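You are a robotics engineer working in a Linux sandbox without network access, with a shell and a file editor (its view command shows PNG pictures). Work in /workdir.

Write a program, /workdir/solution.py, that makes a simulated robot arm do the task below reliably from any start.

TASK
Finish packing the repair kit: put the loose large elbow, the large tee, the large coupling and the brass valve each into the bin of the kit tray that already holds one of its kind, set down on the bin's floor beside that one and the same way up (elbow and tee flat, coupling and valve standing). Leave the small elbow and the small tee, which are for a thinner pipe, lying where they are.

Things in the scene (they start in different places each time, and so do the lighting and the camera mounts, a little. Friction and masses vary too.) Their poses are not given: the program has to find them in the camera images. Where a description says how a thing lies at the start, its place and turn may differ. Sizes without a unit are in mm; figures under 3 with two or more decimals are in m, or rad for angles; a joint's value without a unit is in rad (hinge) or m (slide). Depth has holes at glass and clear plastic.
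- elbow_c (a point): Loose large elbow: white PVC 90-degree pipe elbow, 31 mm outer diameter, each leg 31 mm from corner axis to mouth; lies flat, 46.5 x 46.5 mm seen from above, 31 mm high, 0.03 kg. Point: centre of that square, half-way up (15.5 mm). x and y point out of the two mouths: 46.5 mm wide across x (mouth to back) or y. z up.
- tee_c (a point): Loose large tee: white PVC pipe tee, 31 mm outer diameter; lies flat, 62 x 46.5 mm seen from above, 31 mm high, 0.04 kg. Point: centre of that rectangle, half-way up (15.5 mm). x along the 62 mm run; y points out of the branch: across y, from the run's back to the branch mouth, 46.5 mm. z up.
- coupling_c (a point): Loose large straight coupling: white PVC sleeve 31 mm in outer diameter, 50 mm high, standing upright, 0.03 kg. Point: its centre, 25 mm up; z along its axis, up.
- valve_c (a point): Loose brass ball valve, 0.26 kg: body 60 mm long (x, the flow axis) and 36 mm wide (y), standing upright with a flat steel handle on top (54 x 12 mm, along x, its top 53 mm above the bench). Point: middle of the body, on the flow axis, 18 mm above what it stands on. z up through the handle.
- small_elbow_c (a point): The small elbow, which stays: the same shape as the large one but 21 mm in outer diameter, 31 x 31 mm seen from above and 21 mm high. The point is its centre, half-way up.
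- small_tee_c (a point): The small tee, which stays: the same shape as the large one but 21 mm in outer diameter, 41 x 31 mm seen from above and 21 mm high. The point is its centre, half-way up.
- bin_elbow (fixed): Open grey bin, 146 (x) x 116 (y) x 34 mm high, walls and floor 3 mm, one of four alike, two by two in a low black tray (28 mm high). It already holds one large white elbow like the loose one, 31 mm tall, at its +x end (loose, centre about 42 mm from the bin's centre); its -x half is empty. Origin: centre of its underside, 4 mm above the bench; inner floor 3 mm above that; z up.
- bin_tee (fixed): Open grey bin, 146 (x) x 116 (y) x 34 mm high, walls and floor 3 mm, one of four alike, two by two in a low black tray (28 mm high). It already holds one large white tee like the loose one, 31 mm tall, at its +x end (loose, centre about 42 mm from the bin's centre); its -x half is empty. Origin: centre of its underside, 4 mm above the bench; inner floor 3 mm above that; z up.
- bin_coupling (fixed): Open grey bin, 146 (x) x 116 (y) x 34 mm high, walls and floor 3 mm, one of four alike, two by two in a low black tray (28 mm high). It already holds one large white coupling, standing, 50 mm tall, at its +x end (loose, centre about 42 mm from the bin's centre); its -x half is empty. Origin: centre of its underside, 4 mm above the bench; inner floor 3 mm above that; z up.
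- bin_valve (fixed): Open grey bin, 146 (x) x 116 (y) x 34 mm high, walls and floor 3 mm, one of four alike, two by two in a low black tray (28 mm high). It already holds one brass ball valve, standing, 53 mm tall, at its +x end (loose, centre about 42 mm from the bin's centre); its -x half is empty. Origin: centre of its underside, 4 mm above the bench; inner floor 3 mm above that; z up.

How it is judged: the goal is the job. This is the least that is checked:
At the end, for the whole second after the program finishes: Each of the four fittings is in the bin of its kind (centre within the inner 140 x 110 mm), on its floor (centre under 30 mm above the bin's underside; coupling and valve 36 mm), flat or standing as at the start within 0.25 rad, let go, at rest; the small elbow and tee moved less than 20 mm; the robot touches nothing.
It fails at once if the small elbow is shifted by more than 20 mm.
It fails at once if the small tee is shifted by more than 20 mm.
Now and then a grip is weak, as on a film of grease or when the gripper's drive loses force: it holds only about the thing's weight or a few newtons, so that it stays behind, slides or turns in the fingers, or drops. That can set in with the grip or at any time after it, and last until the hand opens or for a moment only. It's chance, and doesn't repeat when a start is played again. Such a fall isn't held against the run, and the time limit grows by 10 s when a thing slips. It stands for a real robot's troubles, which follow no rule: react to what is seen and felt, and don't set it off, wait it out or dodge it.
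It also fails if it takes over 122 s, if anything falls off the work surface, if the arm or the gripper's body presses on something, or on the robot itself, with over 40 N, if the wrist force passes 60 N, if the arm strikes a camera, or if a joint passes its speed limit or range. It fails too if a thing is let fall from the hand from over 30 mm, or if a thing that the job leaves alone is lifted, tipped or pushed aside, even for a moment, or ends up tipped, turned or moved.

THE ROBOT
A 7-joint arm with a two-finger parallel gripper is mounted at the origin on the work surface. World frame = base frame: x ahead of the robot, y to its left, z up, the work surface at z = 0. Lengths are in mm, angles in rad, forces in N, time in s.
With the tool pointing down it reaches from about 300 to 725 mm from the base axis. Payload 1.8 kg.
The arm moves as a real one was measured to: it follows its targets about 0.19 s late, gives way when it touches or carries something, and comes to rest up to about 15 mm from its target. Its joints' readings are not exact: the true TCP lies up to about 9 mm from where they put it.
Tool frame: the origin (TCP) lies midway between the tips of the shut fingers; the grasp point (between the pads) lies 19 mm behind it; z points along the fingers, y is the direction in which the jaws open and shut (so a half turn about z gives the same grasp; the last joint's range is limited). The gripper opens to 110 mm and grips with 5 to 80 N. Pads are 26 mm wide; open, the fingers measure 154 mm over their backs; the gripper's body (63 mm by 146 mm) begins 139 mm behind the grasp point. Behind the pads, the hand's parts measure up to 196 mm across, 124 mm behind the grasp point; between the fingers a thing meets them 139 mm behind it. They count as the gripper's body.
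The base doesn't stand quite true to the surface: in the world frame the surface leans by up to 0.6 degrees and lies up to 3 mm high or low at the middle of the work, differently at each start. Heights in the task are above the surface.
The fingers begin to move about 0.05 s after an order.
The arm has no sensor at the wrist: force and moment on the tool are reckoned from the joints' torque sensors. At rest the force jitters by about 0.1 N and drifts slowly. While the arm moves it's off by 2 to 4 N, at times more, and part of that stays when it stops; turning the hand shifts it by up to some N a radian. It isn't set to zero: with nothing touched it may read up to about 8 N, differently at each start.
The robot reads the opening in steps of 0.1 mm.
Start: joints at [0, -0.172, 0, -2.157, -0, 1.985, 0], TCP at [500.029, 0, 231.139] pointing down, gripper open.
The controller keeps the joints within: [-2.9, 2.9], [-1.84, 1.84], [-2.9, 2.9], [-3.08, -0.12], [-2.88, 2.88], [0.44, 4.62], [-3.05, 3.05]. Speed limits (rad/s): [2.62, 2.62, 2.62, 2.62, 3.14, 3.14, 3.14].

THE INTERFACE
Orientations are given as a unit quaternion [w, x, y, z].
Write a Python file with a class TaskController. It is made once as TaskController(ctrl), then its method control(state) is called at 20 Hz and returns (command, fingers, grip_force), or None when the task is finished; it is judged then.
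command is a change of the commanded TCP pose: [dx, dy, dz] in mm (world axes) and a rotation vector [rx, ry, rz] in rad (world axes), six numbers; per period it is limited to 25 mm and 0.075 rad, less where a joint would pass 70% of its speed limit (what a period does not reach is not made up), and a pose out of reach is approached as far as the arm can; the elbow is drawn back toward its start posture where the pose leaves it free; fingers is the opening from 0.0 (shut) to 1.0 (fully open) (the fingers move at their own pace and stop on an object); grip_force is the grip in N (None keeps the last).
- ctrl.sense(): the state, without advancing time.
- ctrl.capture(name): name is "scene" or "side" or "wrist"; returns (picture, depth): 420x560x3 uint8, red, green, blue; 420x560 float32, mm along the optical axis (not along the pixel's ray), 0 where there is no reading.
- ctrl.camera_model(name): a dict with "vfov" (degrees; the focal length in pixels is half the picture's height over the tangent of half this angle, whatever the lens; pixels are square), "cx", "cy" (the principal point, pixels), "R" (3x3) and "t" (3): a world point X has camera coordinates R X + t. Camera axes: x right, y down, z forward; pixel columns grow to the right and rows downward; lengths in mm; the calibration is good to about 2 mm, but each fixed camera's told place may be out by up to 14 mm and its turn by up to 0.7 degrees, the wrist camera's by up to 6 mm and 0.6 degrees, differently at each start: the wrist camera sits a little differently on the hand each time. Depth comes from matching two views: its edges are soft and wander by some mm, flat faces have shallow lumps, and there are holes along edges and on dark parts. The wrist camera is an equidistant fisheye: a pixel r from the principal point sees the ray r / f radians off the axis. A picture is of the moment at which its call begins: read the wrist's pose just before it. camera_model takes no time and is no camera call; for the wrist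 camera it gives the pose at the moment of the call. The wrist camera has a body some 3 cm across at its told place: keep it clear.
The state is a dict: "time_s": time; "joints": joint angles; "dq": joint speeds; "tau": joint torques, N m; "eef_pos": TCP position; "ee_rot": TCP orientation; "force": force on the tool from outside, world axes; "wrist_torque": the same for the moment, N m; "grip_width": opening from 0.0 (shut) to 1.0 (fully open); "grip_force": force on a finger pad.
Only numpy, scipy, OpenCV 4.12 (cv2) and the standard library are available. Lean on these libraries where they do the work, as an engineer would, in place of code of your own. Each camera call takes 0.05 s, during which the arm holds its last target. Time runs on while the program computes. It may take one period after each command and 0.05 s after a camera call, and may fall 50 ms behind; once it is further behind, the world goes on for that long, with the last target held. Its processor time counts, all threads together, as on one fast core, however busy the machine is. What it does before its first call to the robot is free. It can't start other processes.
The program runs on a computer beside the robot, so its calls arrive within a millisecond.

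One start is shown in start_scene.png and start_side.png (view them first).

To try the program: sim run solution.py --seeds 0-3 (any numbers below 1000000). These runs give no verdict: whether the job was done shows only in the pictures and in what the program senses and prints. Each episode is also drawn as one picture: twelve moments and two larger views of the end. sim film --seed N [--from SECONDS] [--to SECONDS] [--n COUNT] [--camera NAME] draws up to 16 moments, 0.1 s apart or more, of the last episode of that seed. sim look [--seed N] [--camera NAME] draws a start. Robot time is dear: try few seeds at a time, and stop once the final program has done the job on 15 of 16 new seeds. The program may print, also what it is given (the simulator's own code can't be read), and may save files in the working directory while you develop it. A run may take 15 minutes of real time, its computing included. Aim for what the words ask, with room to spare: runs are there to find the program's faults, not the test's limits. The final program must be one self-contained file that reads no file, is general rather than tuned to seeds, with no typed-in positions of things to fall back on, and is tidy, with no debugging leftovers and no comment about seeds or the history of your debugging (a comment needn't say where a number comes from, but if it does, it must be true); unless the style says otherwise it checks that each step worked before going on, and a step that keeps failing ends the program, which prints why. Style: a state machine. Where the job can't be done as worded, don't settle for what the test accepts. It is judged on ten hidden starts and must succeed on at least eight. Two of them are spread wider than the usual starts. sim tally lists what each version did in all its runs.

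View /workdir/start_scene.png

View /workdir/start_side.png

```bash
cd /workdir; ls -la; sim --help; sim run --help; nproc; python3 -c "import cv2,scipy,numpy;print(cv2.__version__,scipy.__version__,numpy.__version__)"; python3 -c "import matplotlib"
```

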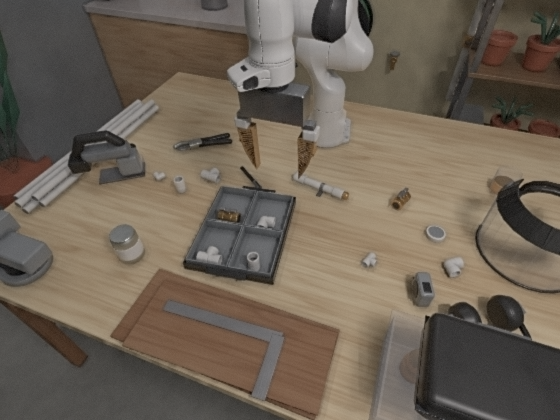

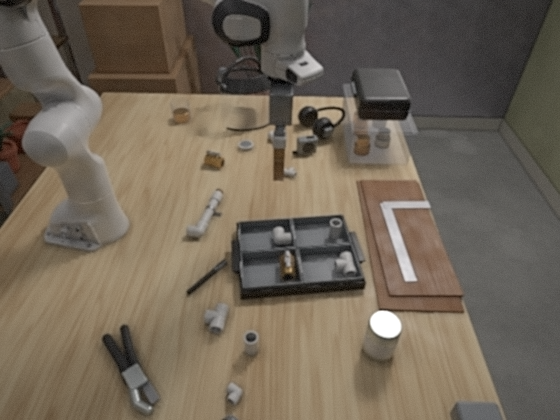

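```text
total 648
drwxr-xr-x  3 agent agent   4096 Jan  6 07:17 .
drwxr-xr-x 23 root  root    4096 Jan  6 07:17 ..
drwxr-xr-x  2 agent agent   4096 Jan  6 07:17 pics
-rw-r--r--  1 agent agent 320885 Jan  1  1970 start_scene.png
-rw-r--r--  1 agent agent 326203 Jan  1  1970 start_side.png
usage: sim [-h] {run,look,film,tally} ...

positional arguments:
  {run,look,film,tally}

options:
  -h, --help            show this help message and exit
usage: sim run [-h] [--seeds SEEDS] [--film] program

positional arguments:
  program

options:
  -h, --help     show this help message and exit
  --seeds SEEDS
  --film
4
4.12.0 1.16.1 2.3.5
Traceback (most recent call last):
  File "<string>", line 1, in <module>
    import matplotlib
ModuleNotFoundError: No module named 'matplotlib'
```

```bash
cd /workdir; sim look --help; sim film --help; sim tally; for s in 1 2 3 4; do sim look --seed $s; done; sim look --seed 1 --camera wrist; ls pics
```

```text
usage: sim look [-h] [--seed SEED] [--camera CAMERA]

options:
  -h, --help       show this help message and exit
  --seed SEED
  --camera CAMERA
usage: sim film [-h] [--seed SEED] [--from START] [--to STOP] [--n N]
                [--camera CAMERA]

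options:
  -h, --help       show this help message and exit
  --seed SEED
  --from START
  --to STOP
  --n N
  --camera CAMERA
no runs yet
picture: /workdir/pics/look_1.png
picture: /workdir/pics/look_2.png
picture: /workdir/pics/look_3.png
picture: /workdir/pics/look_4.png
picture: /workdir/pics/look_5.png
look_1.png
look_2.png
look_3.png
look_4.png
look_5.png
```

View /workdir/pics/look_1.png

View /workdir/pics/look_2.png

View /workdir/pics/look_3.png

View /workdir/pics/look_4.png

View /workdir/pics/look_5.png

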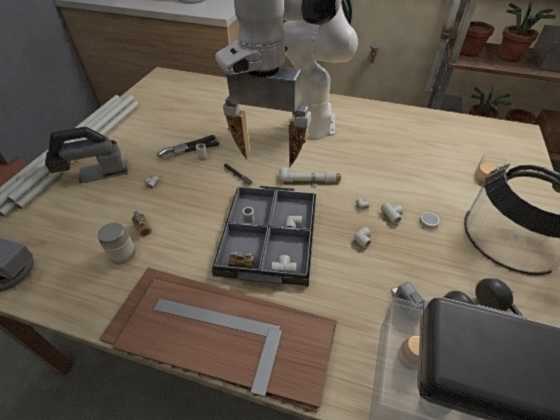

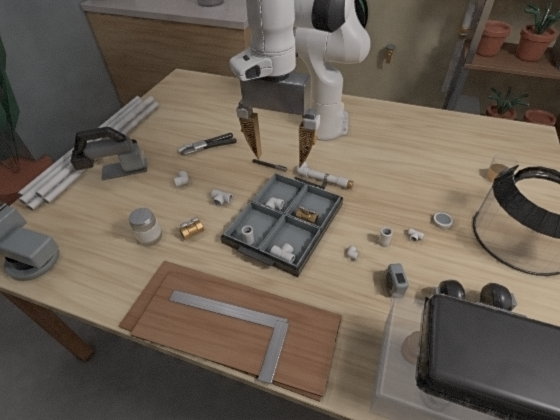

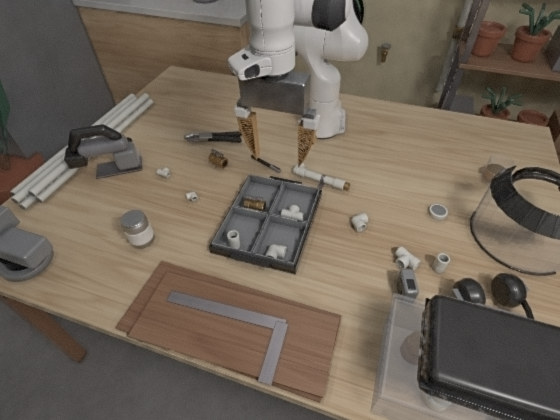

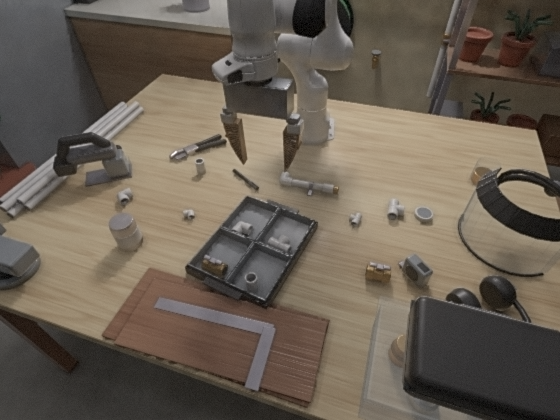

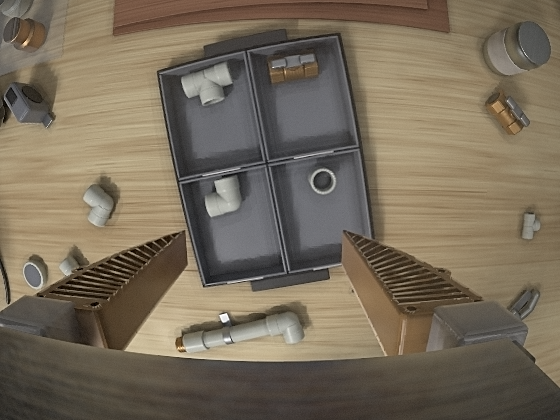

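```bash
cd /workdir; mkdir -p data; cat > collect.py <<'E'
import numpy as np, pickle, time, glob
from scipy.spatial.transform import Rotation as Rot
def qR(q): return Rot.from_quat([q[1],q[2],q[3],q[0]]).as_matrix()
class TaskController:
    def __init__(s,ctrl):
        s.c=ctrl; s.g=s.run(); s.log=[]; s.shots=[]
        st=ctrl.sense(); s.p=np.array(st['eef_pos'],float); s.R=qR(st['ee_rot']); s.R0=s.R.copy()
    def shot(s,n):
        st=s.c.sense(); m=s.c.camera_model(n); im,d=s.c.capture(n); s.shots.append(dict(name=n,st=st,m=m,im=im,d=d))
    def move(s,p,yaw=0,f=1.0,v=12):
        p=np.array(p,float); R=Rot.from_rotvec([0,0,yaw]).as_matrix()@s.R0
        rv=Rot.from_matrix(R@s.R.T).as_rotvec(); d=p-s.p
        n=int(max(np.linalg.norm(d)/v*1.5,np.linalg.norm(rv)/0.06*1.5,4))
        u=np.linspace(0,1,n+1); u=3*u*u-2*u**3
        for k in np.diff(u): yield (list(d*k)+list(rv*k),f,20)
        s.p=p;s.R=R
        for i in range(16): yield ([0]*6,f,20)
        print(p,np.round(np.array(s.st['eef_pos'])-p,1),np.round(Rot.from_matrix(qR(s.st['ee_rot'])@R.T).as_rotvec(),3),np.round(s.st['force'],1))
    def run(s):
        for n in ['scene','side','wrist']: s.shot(n); print(n,s.shots[-1]['m'])
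        print(s.st)
        for p,y in [([450,0,260],0),([450,-270,260],0),([450,-270,140],0),([450,-270,140],1.2),([450,270,260],0),([450,270,140],0),([500,0,140],0)]:
            yield from s.move(p,y); s.shot('wrist')
        s.shot('scene');s.shot('side')
        yield from s.move([500,0,140],0,0.0); s.shot('wrist');s.shot('scene');s.shot('side')
        yield from s.move([500,0,140],0,0.5); s.shot('wrist')
        pickle.dump(dict(shots=s.shots,log=s.log),open('data/c%d.pkl'%len(glob.glob('data/c*.pkl')),'wb'))
    def control(s,st):
        s.st=st; r=next(s.g,None); s.log.append((st,s.p.copy(),r)); return r
E
sim run collect.py --seeds 1; ls data
```

```text
seed 1: ran (19.85 s)
  peaks (forces smoothed over 0.04 s; joint_speed as a share of its limit): {'wrist_N': 1.75, 'joint_speed': 0.37}
  printed:
    scene {'vfov': 60.962526831582714, 'cx': 285.57864878559565, 'cy': 207.3721857432297, 'R': array([[-0.29349067,  0.95589051,  0.01168577],
           [ 0.68703374,  0.21941091, -0.69270736],
           [-0.66471638, -0.19527463, -0.72112409]]), 't': array([  99.40180911, -311.11043596, 1374.68977081])}
    side {'vfov': 53.27235148155765, 'cx': 275.87262772063843, 'cy': 214.22066901999526, 'R': array([[ 0.99921802,  0.02219248, -0.03272363],
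           [-0.00959864, -0.66671733, -0.74524886],
           [-0.03835633,  0.7449802 , -0.66598296]]), 't': array([-479.57442862,   55.06471005, 1172.76110228])}
    wrist {'vfov': 64.69891169679426, 'cx': 281.4504546307873, 'cy': 213.78740351422232, 'R': array([[-3.45127658e-04, -9.99999430e-01,  1.01047399e-03],
           [-9.79136669e-01,  5.43257877e-04,  2.03202086e-01],
           [-2.03202519e-01, -9.19261473e-04, -9.79136299e-01]]), 't': array([ -9.49993231, 464.05396203, 558.55461025])}
    {'time_s': 0.0, 'joints': array([ 2.06335249e-06, -1.71718355e-01,  2.25832659e-06, -2.15557713e+00,
            3.43282396e-06,  1.98531985e+00, -5.21880656e-06]), 'dq': array([-0.00219304, -0.00017818,  0.00250745,  0.00201026,  0.00158604,
            0.0020039 ,  0.00124243]), 'tau': array([  2.01779257, -27.24780536,   1.9244618 ,  25.5899633 ,
             0.9406218 ,   2.79057578,  -0.2766885 ]), 'eef_pos': array([5.00619539e+02, 3.08052040e-03, 2.31696277e+02]), 'ee_rot': array([-1.37826445e-06,  9.99999733e-01,  4.06363180e-06,  7.30539542e-04]), 'force': array([-0.07972894, -3.46727708, -1.05760677]), 'wrist_torque': array([-0.06578333,  0.07912263, -0.27577406]), 'grip_force': 0.0, 'grip_width': 0.9995294117647058}
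    [450.   0. 260.] [7.3 0.  0.5] [-0.    -0.005  0.   ] [ 0.9 -2.6  0.4]
    [ 450. -270.  260.] [-0.6 -0.1 -1. ] [-0.012 -0.001 -0.009] [ 0.2 -0.7 -2.3]
    [ 450. -270.  140.] [-2.3 -1.7 -2.8] [-0.008  0.025 -0.007] [ 0.7 -2.6  0.6]
    [ 450. -270.  140.] [-2.  -1.1 -2.8] [-0.007  0.022 -0.007] [ 1.3  0.8 -0.1]
    [450. 270. 260.] [ 2.2  2.5 -1.6] [ 0.021 -0.011  0.009] [ 0.8 -4.2 -1.6]
    [450. 270. 140.] [-2.5  0.9 -2.9] [0.007 0.025 0.007] [ 0.6 -3.   0.1]
    [500.   0. 140.] [-2.6  3.6 -0.7] [ 0.009  0.015 -0.015] [-1.4 -3.  -1.9]
    [500.   0. 140.] [-2.5  3.  -0.6] [ 0.007  0.015 -0.015] [-1.4 -2.6 -1.7]
    [500.   0. 140.] [-2.5  2.5 -0.5] [ 0.005  0.015 -0.014] [-1.6 -2.6 -1.1]
seed 1 drawn, picture: /workdir/pics/film_1_1.png
1 run
c0.pkl
```

```bash
cd /workdir; cat > view.py <<'E'
import pickle,sys,numpy as np,cv2
D=pickle.load(open(sys.argv[1],'rb')); S=D['shots']
idx=[int(a) for a in sys.argv[2:]]
rows=[]
for i in idx:
    s=S[i]; d=s['d']; m=s['m']
    f=210/np.tan(np.radians(m['vfov'])/2)
    v,u=np.mgrid[:420,:560]; x=(u-m['cx'])/f;y=(v-m['cy'])/f
    if s['name']=='wrist':
        r=np.hypot(x,y); k=np.tan(r)/np.maximum(r,1e-9); x=x*k;y=y*k
    P=(np.stack([x*d,y*d,d],-1)-m['t'])@m['R']
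    h=cv2.applyColorMap(np.clip((P[...,2]+10)*255/75,0,255).astype(np.uint8),cv2.COLORMAP_TURBO); h[d==0]=0
    rows.append(np.hstack([s['im'][...,::-1],h]))
cv2.imwrite('v.png',np.vstack(rows))
E
python3 view.py data/c0.pkl 0 1 3 4; cp v.png v1.png;python3 view.py data/c0.pkl 5 7 8 9; cp v.png v2.png; python3 view.py data/c0.pkl 12 13 14 15
```

View /workdir/v1.png

View /workdir/v2.png

View /workdir/v.png

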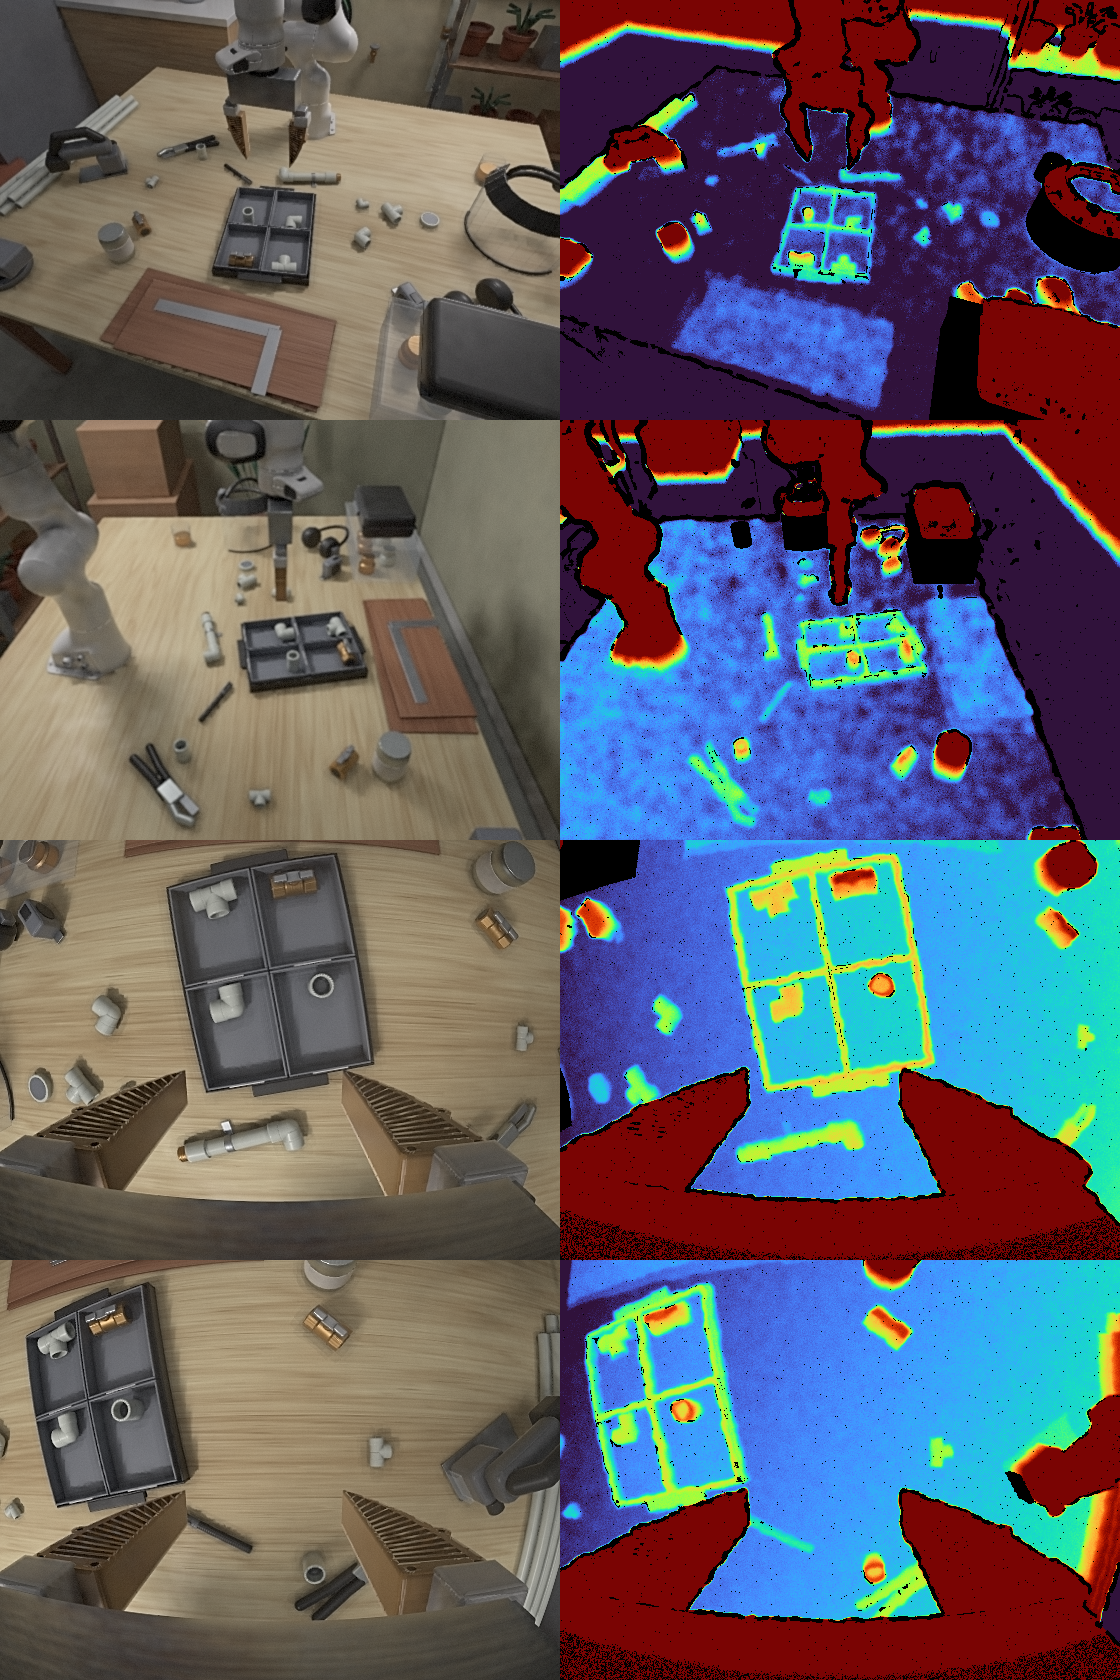

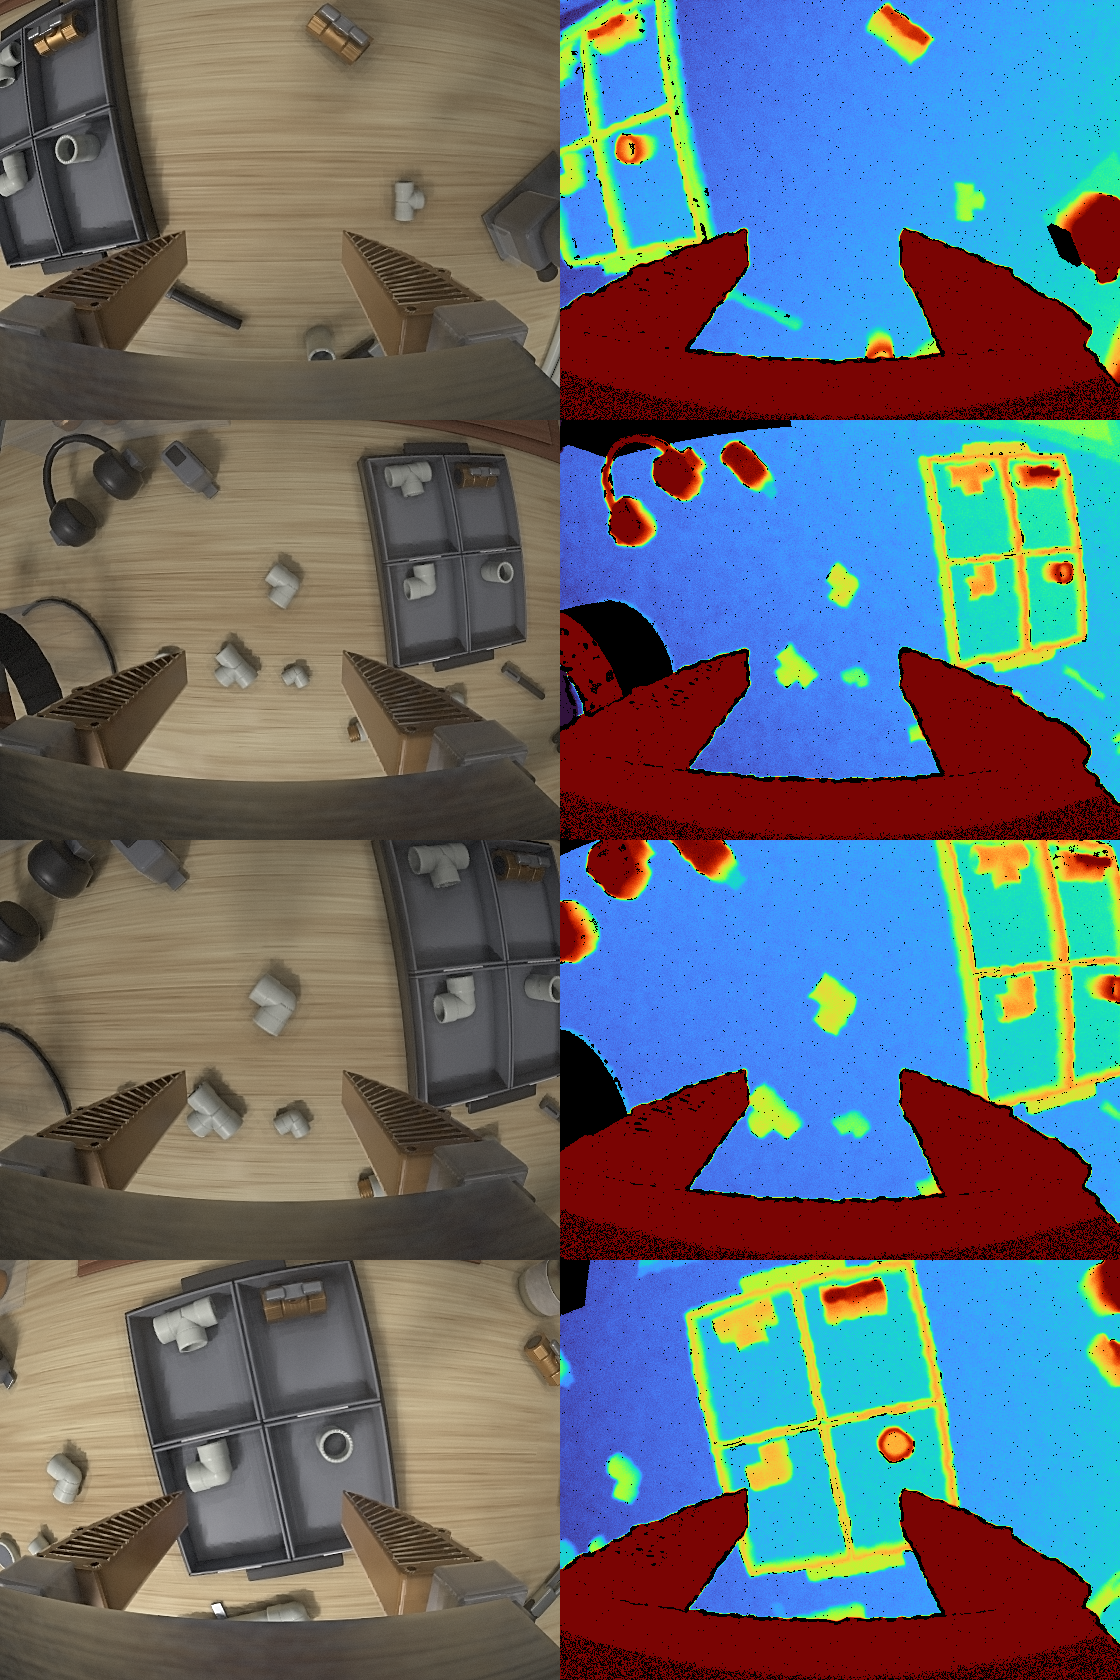

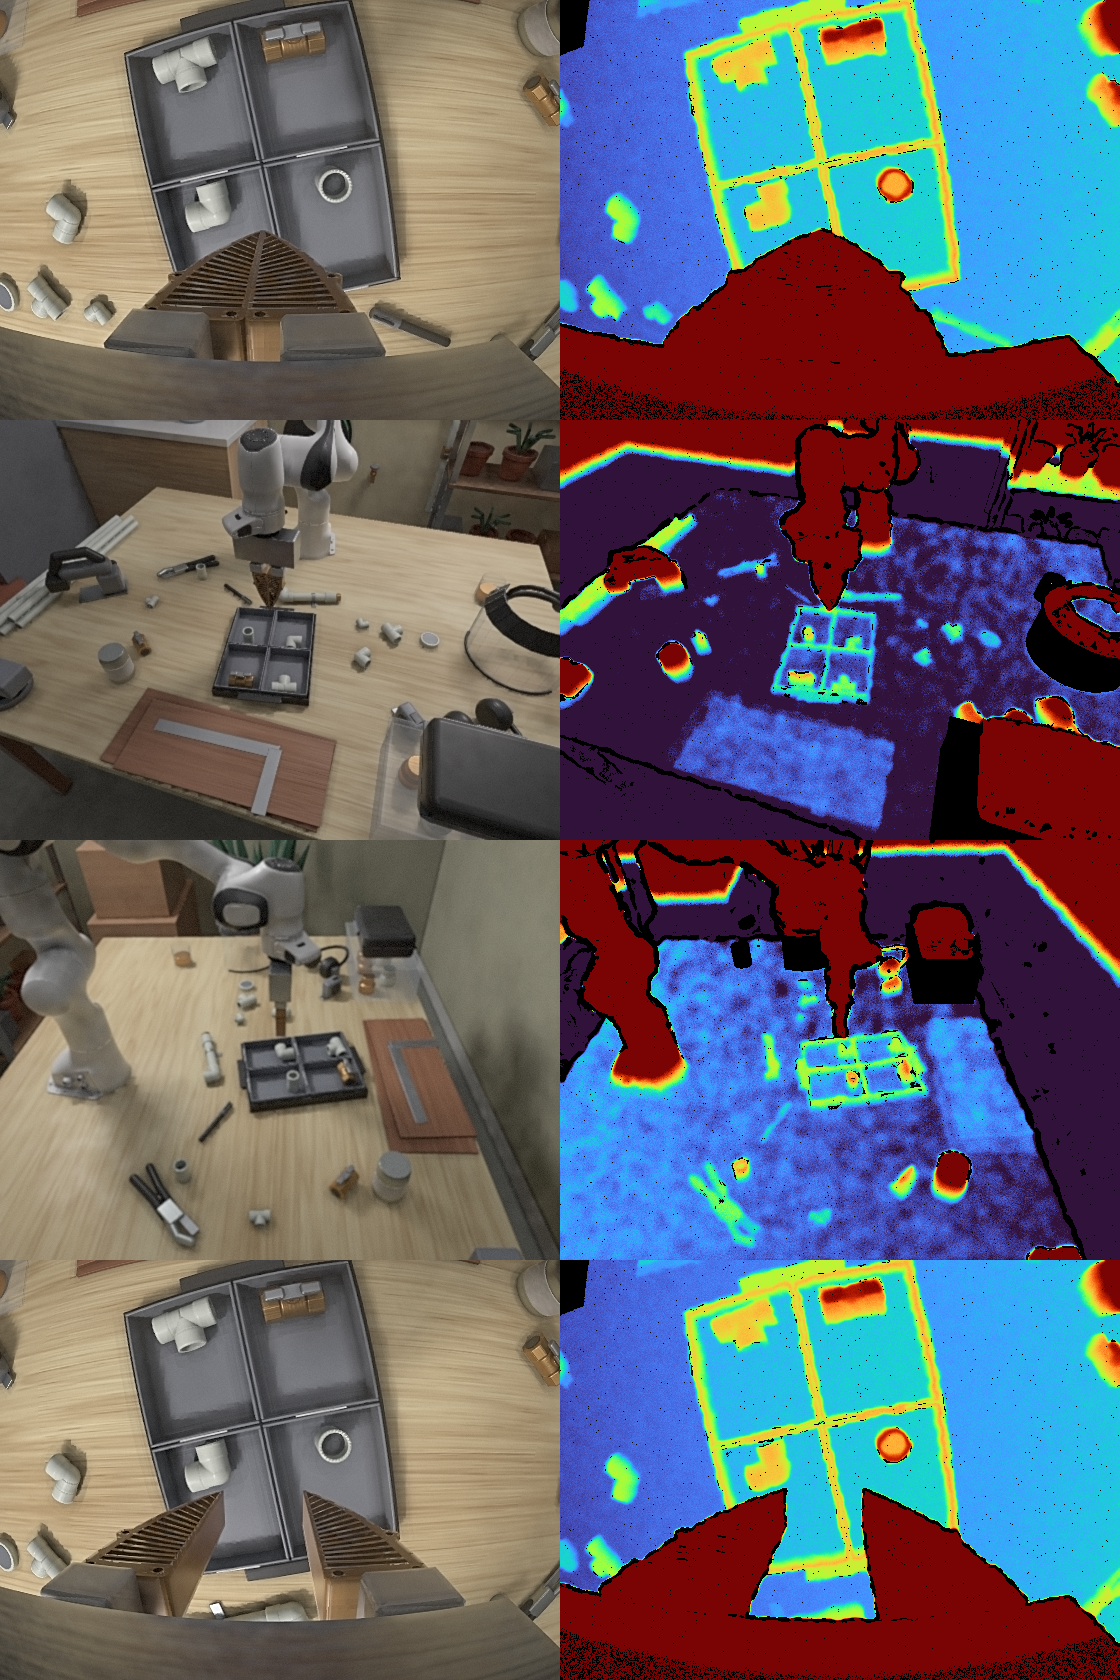

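```bash
cd /workdir; cat > an.py <<'E'
import pickle,sys,numpy as np,cv2
from scipy.spatial.transform import Rotation as Rot
np.set_printoptions(precision=3,suppress=True,linewidth=160)
def qR(q): return Rot.from_quat([q[1],q[2],q[3],q[0]]).as_matrix()
def cloud(s):
    d=s['d']; m=s['m']
    f=210/np.tan(np.radians(m['vfov'])/2)
    v,u=np.mgrid[:420,:560]; x=(u-m['cx'])/f;y=(v-m['cy'])/f
    if s['name']=='wrist':
        r=np.hypot(x,y); k=np.tan(r)/np.maximum(r,1e-9); x=x*k;y=y*k
    return (np.stack([x*d,y*d,d],-1)-m['t'])@m['R']
if __name__=='__main__':
  S=pickle.load(open('data/c0.pkl','rb'))['shots']
  for i,s in enumerate(S):
    P=cloud(s); m=s['m']; C=-m['R'].T@m['t']; R=qR(s['st']['ee_rot']); p=s['st']['eef_pos']
    Q=P[(s['d']>0)&(abs(P[...,2])<30)&(P[...,0]>200)&(P[...,0]<750)&(abs(P[...,1])<600)]
    A=np.c_[Q[:,:2]-p[:2],np.ones(len(Q))]; k=np.ones(len(Q),bool)
    for t in [10,6,4,3,2,2,2,2]:
        c=np.linalg.lstsq(A[k],Q[k,2],rcond=None)[0]; r=Q[:,2]-A@c; k=abs(r)<t
    print(i,s['name'],p.round(0),'cam in tool',R.T@(C-p),'plane deg',np.degrees(c[:2]),'z@tcp %.1f'%c[2],'rms %.2f'%r[k].std(),k.mean().round(2))
  print(m['R']@R)
  ims=[]
  for i in [9,12,15]:
    s=S[i];R=qR(s['st']['ee_rot']); p=s['st']['eef_pos']; T=(cloud(s)-p)@R; T=T[(s['d']>0)&(T[...,2]<30)]
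    print(s['st']['grip_width'])
    row=[]
    for a in (1,0):
        im=np.zeros((600,660,3),np.uint8)
        for g in range(-100,101,10): im[:,330+3*g]=40
        for g in range(-170,30,10): im[540+3*g]=40
        im[:,330]=(0,0,200); im[540]=(0,0,200)
        u=(330+3*T[:,a]).astype(int); v=(540+3*T[:,2]).astype(int); k=(u>=0)&(u<660)&(v>=0)&(v<600); im[v[k],u[k]]=255
        row.append(im)
    ims.append(np.hstack(row))
  cv2.imwrite('v.png',np.vstack(ims))
E
python3 an.py
```

View /workdir/v.png

View /workdir/pics/film_1_1.png

```text
0 scene [501.   0. 232.] cam in tool [ 656.871 -241.679 -541.996] plane deg [-0.299  0.302] z@tcp -11.5 rms 1.11 0.44
1 side [501.  -0. 232.] cam in tool [  24.935  826.32  -574.657] plane deg [-0.777 -0.118] z@tcp -3.2 rms 1.09 0.47
2 wrist [501.   0. 232.] cam in tool [  67.57     9.238 -220.803] plane deg [ 0.017 -1.194] z@tcp 3.2 rms 0.85 0.67
3 wrist [457.   0. 261.] cam in tool [  67.568    9.25  -220.825] plane deg [ 0.006 -1.24 ] z@tcp 3.3 rms 0.87 0.69
4 wrist [ 449. -270.  259.] cam in tool [  67.578    9.227 -220.826] plane deg [-0.671 -1.393] z@tcp 3.8 rms 0.86 0.72
5 wrist [ 448. -272.  137.] cam in tool [  67.571    9.236 -220.807] plane deg [-0.6   -1.242] z@tcp 4.1 rms 0.77 0.76
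6 wrist [ 448. -271.  137.] cam in tool [  67.578    9.233 -220.791] plane deg [-0.532 -1.512] z@tcp 4.0 rms 0.77 0.81
7 wrist [452. 272. 258.] cam in tool [  67.564    9.224 -220.82 ] plane deg [ 0.526 -0.754] z@tcp 3.4 rms 0.86 0.75
8 wrist [448. 271. 137.] cam in tool [  67.575    9.245 -220.823] plane deg [ 0.475 -0.548] z@tcp 3.6 rms 0.77 0.74
9 wrist [497.   4. 139.] cam in tool [  67.567    9.219 -220.804] plane deg [ 0.02  -1.012] z@tcp 3.3 rms 0.78 0.61
10 scene [497.   4. 139.] cam in tool [ 646.788 -253.648 -642.117] plane deg [-0.356  0.311] z@tcp -11.4 rms 1.10 0.44
11 side [497.   4. 139.] cam in tool [  30.735  823.583 -674.595] plane deg [-0.804 -0.038] z@tcp -2.8 rms 1.10 0.46
12 wrist [497.   3. 139.] cam in tool [  67.568    9.238 -220.813] plane deg [ 0.027 -1.017] z@tcp 3.3 rms 0.78 0.65
13 scene [497.   3. 139.] cam in tool [ 647.009 -252.612 -642.382] plane deg [-0.279  0.324] z@tcp -11.6 rms 1.10 0.45
14 side [497.   3. 139.] cam in tool [  30.447  824.482 -672.689] plane deg [-0.851 -0.085] z@tcp -3.0 rms 1.10 0.46
15 wrist [497.   3. 139.] cam in tool [  67.567    9.259 -220.805] plane deg [ 0.018 -1.021] z@tcp 3.3 rms 0.78 0.63
[[-0.     1.    -0.001]
 [-0.979 -0.001 -0.205]
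 [-0.205  0.001  0.979]]
0.9995294117647058
Traceback (most recent call last):
  File "/workdir/an.py", line 30, in <module>
    for g in range(-170,30,10): im[540+3*g]=40
                                ~~^^^^^^^^^
IndexError: index 600 is out of bounds for axis 0 with size 600
```

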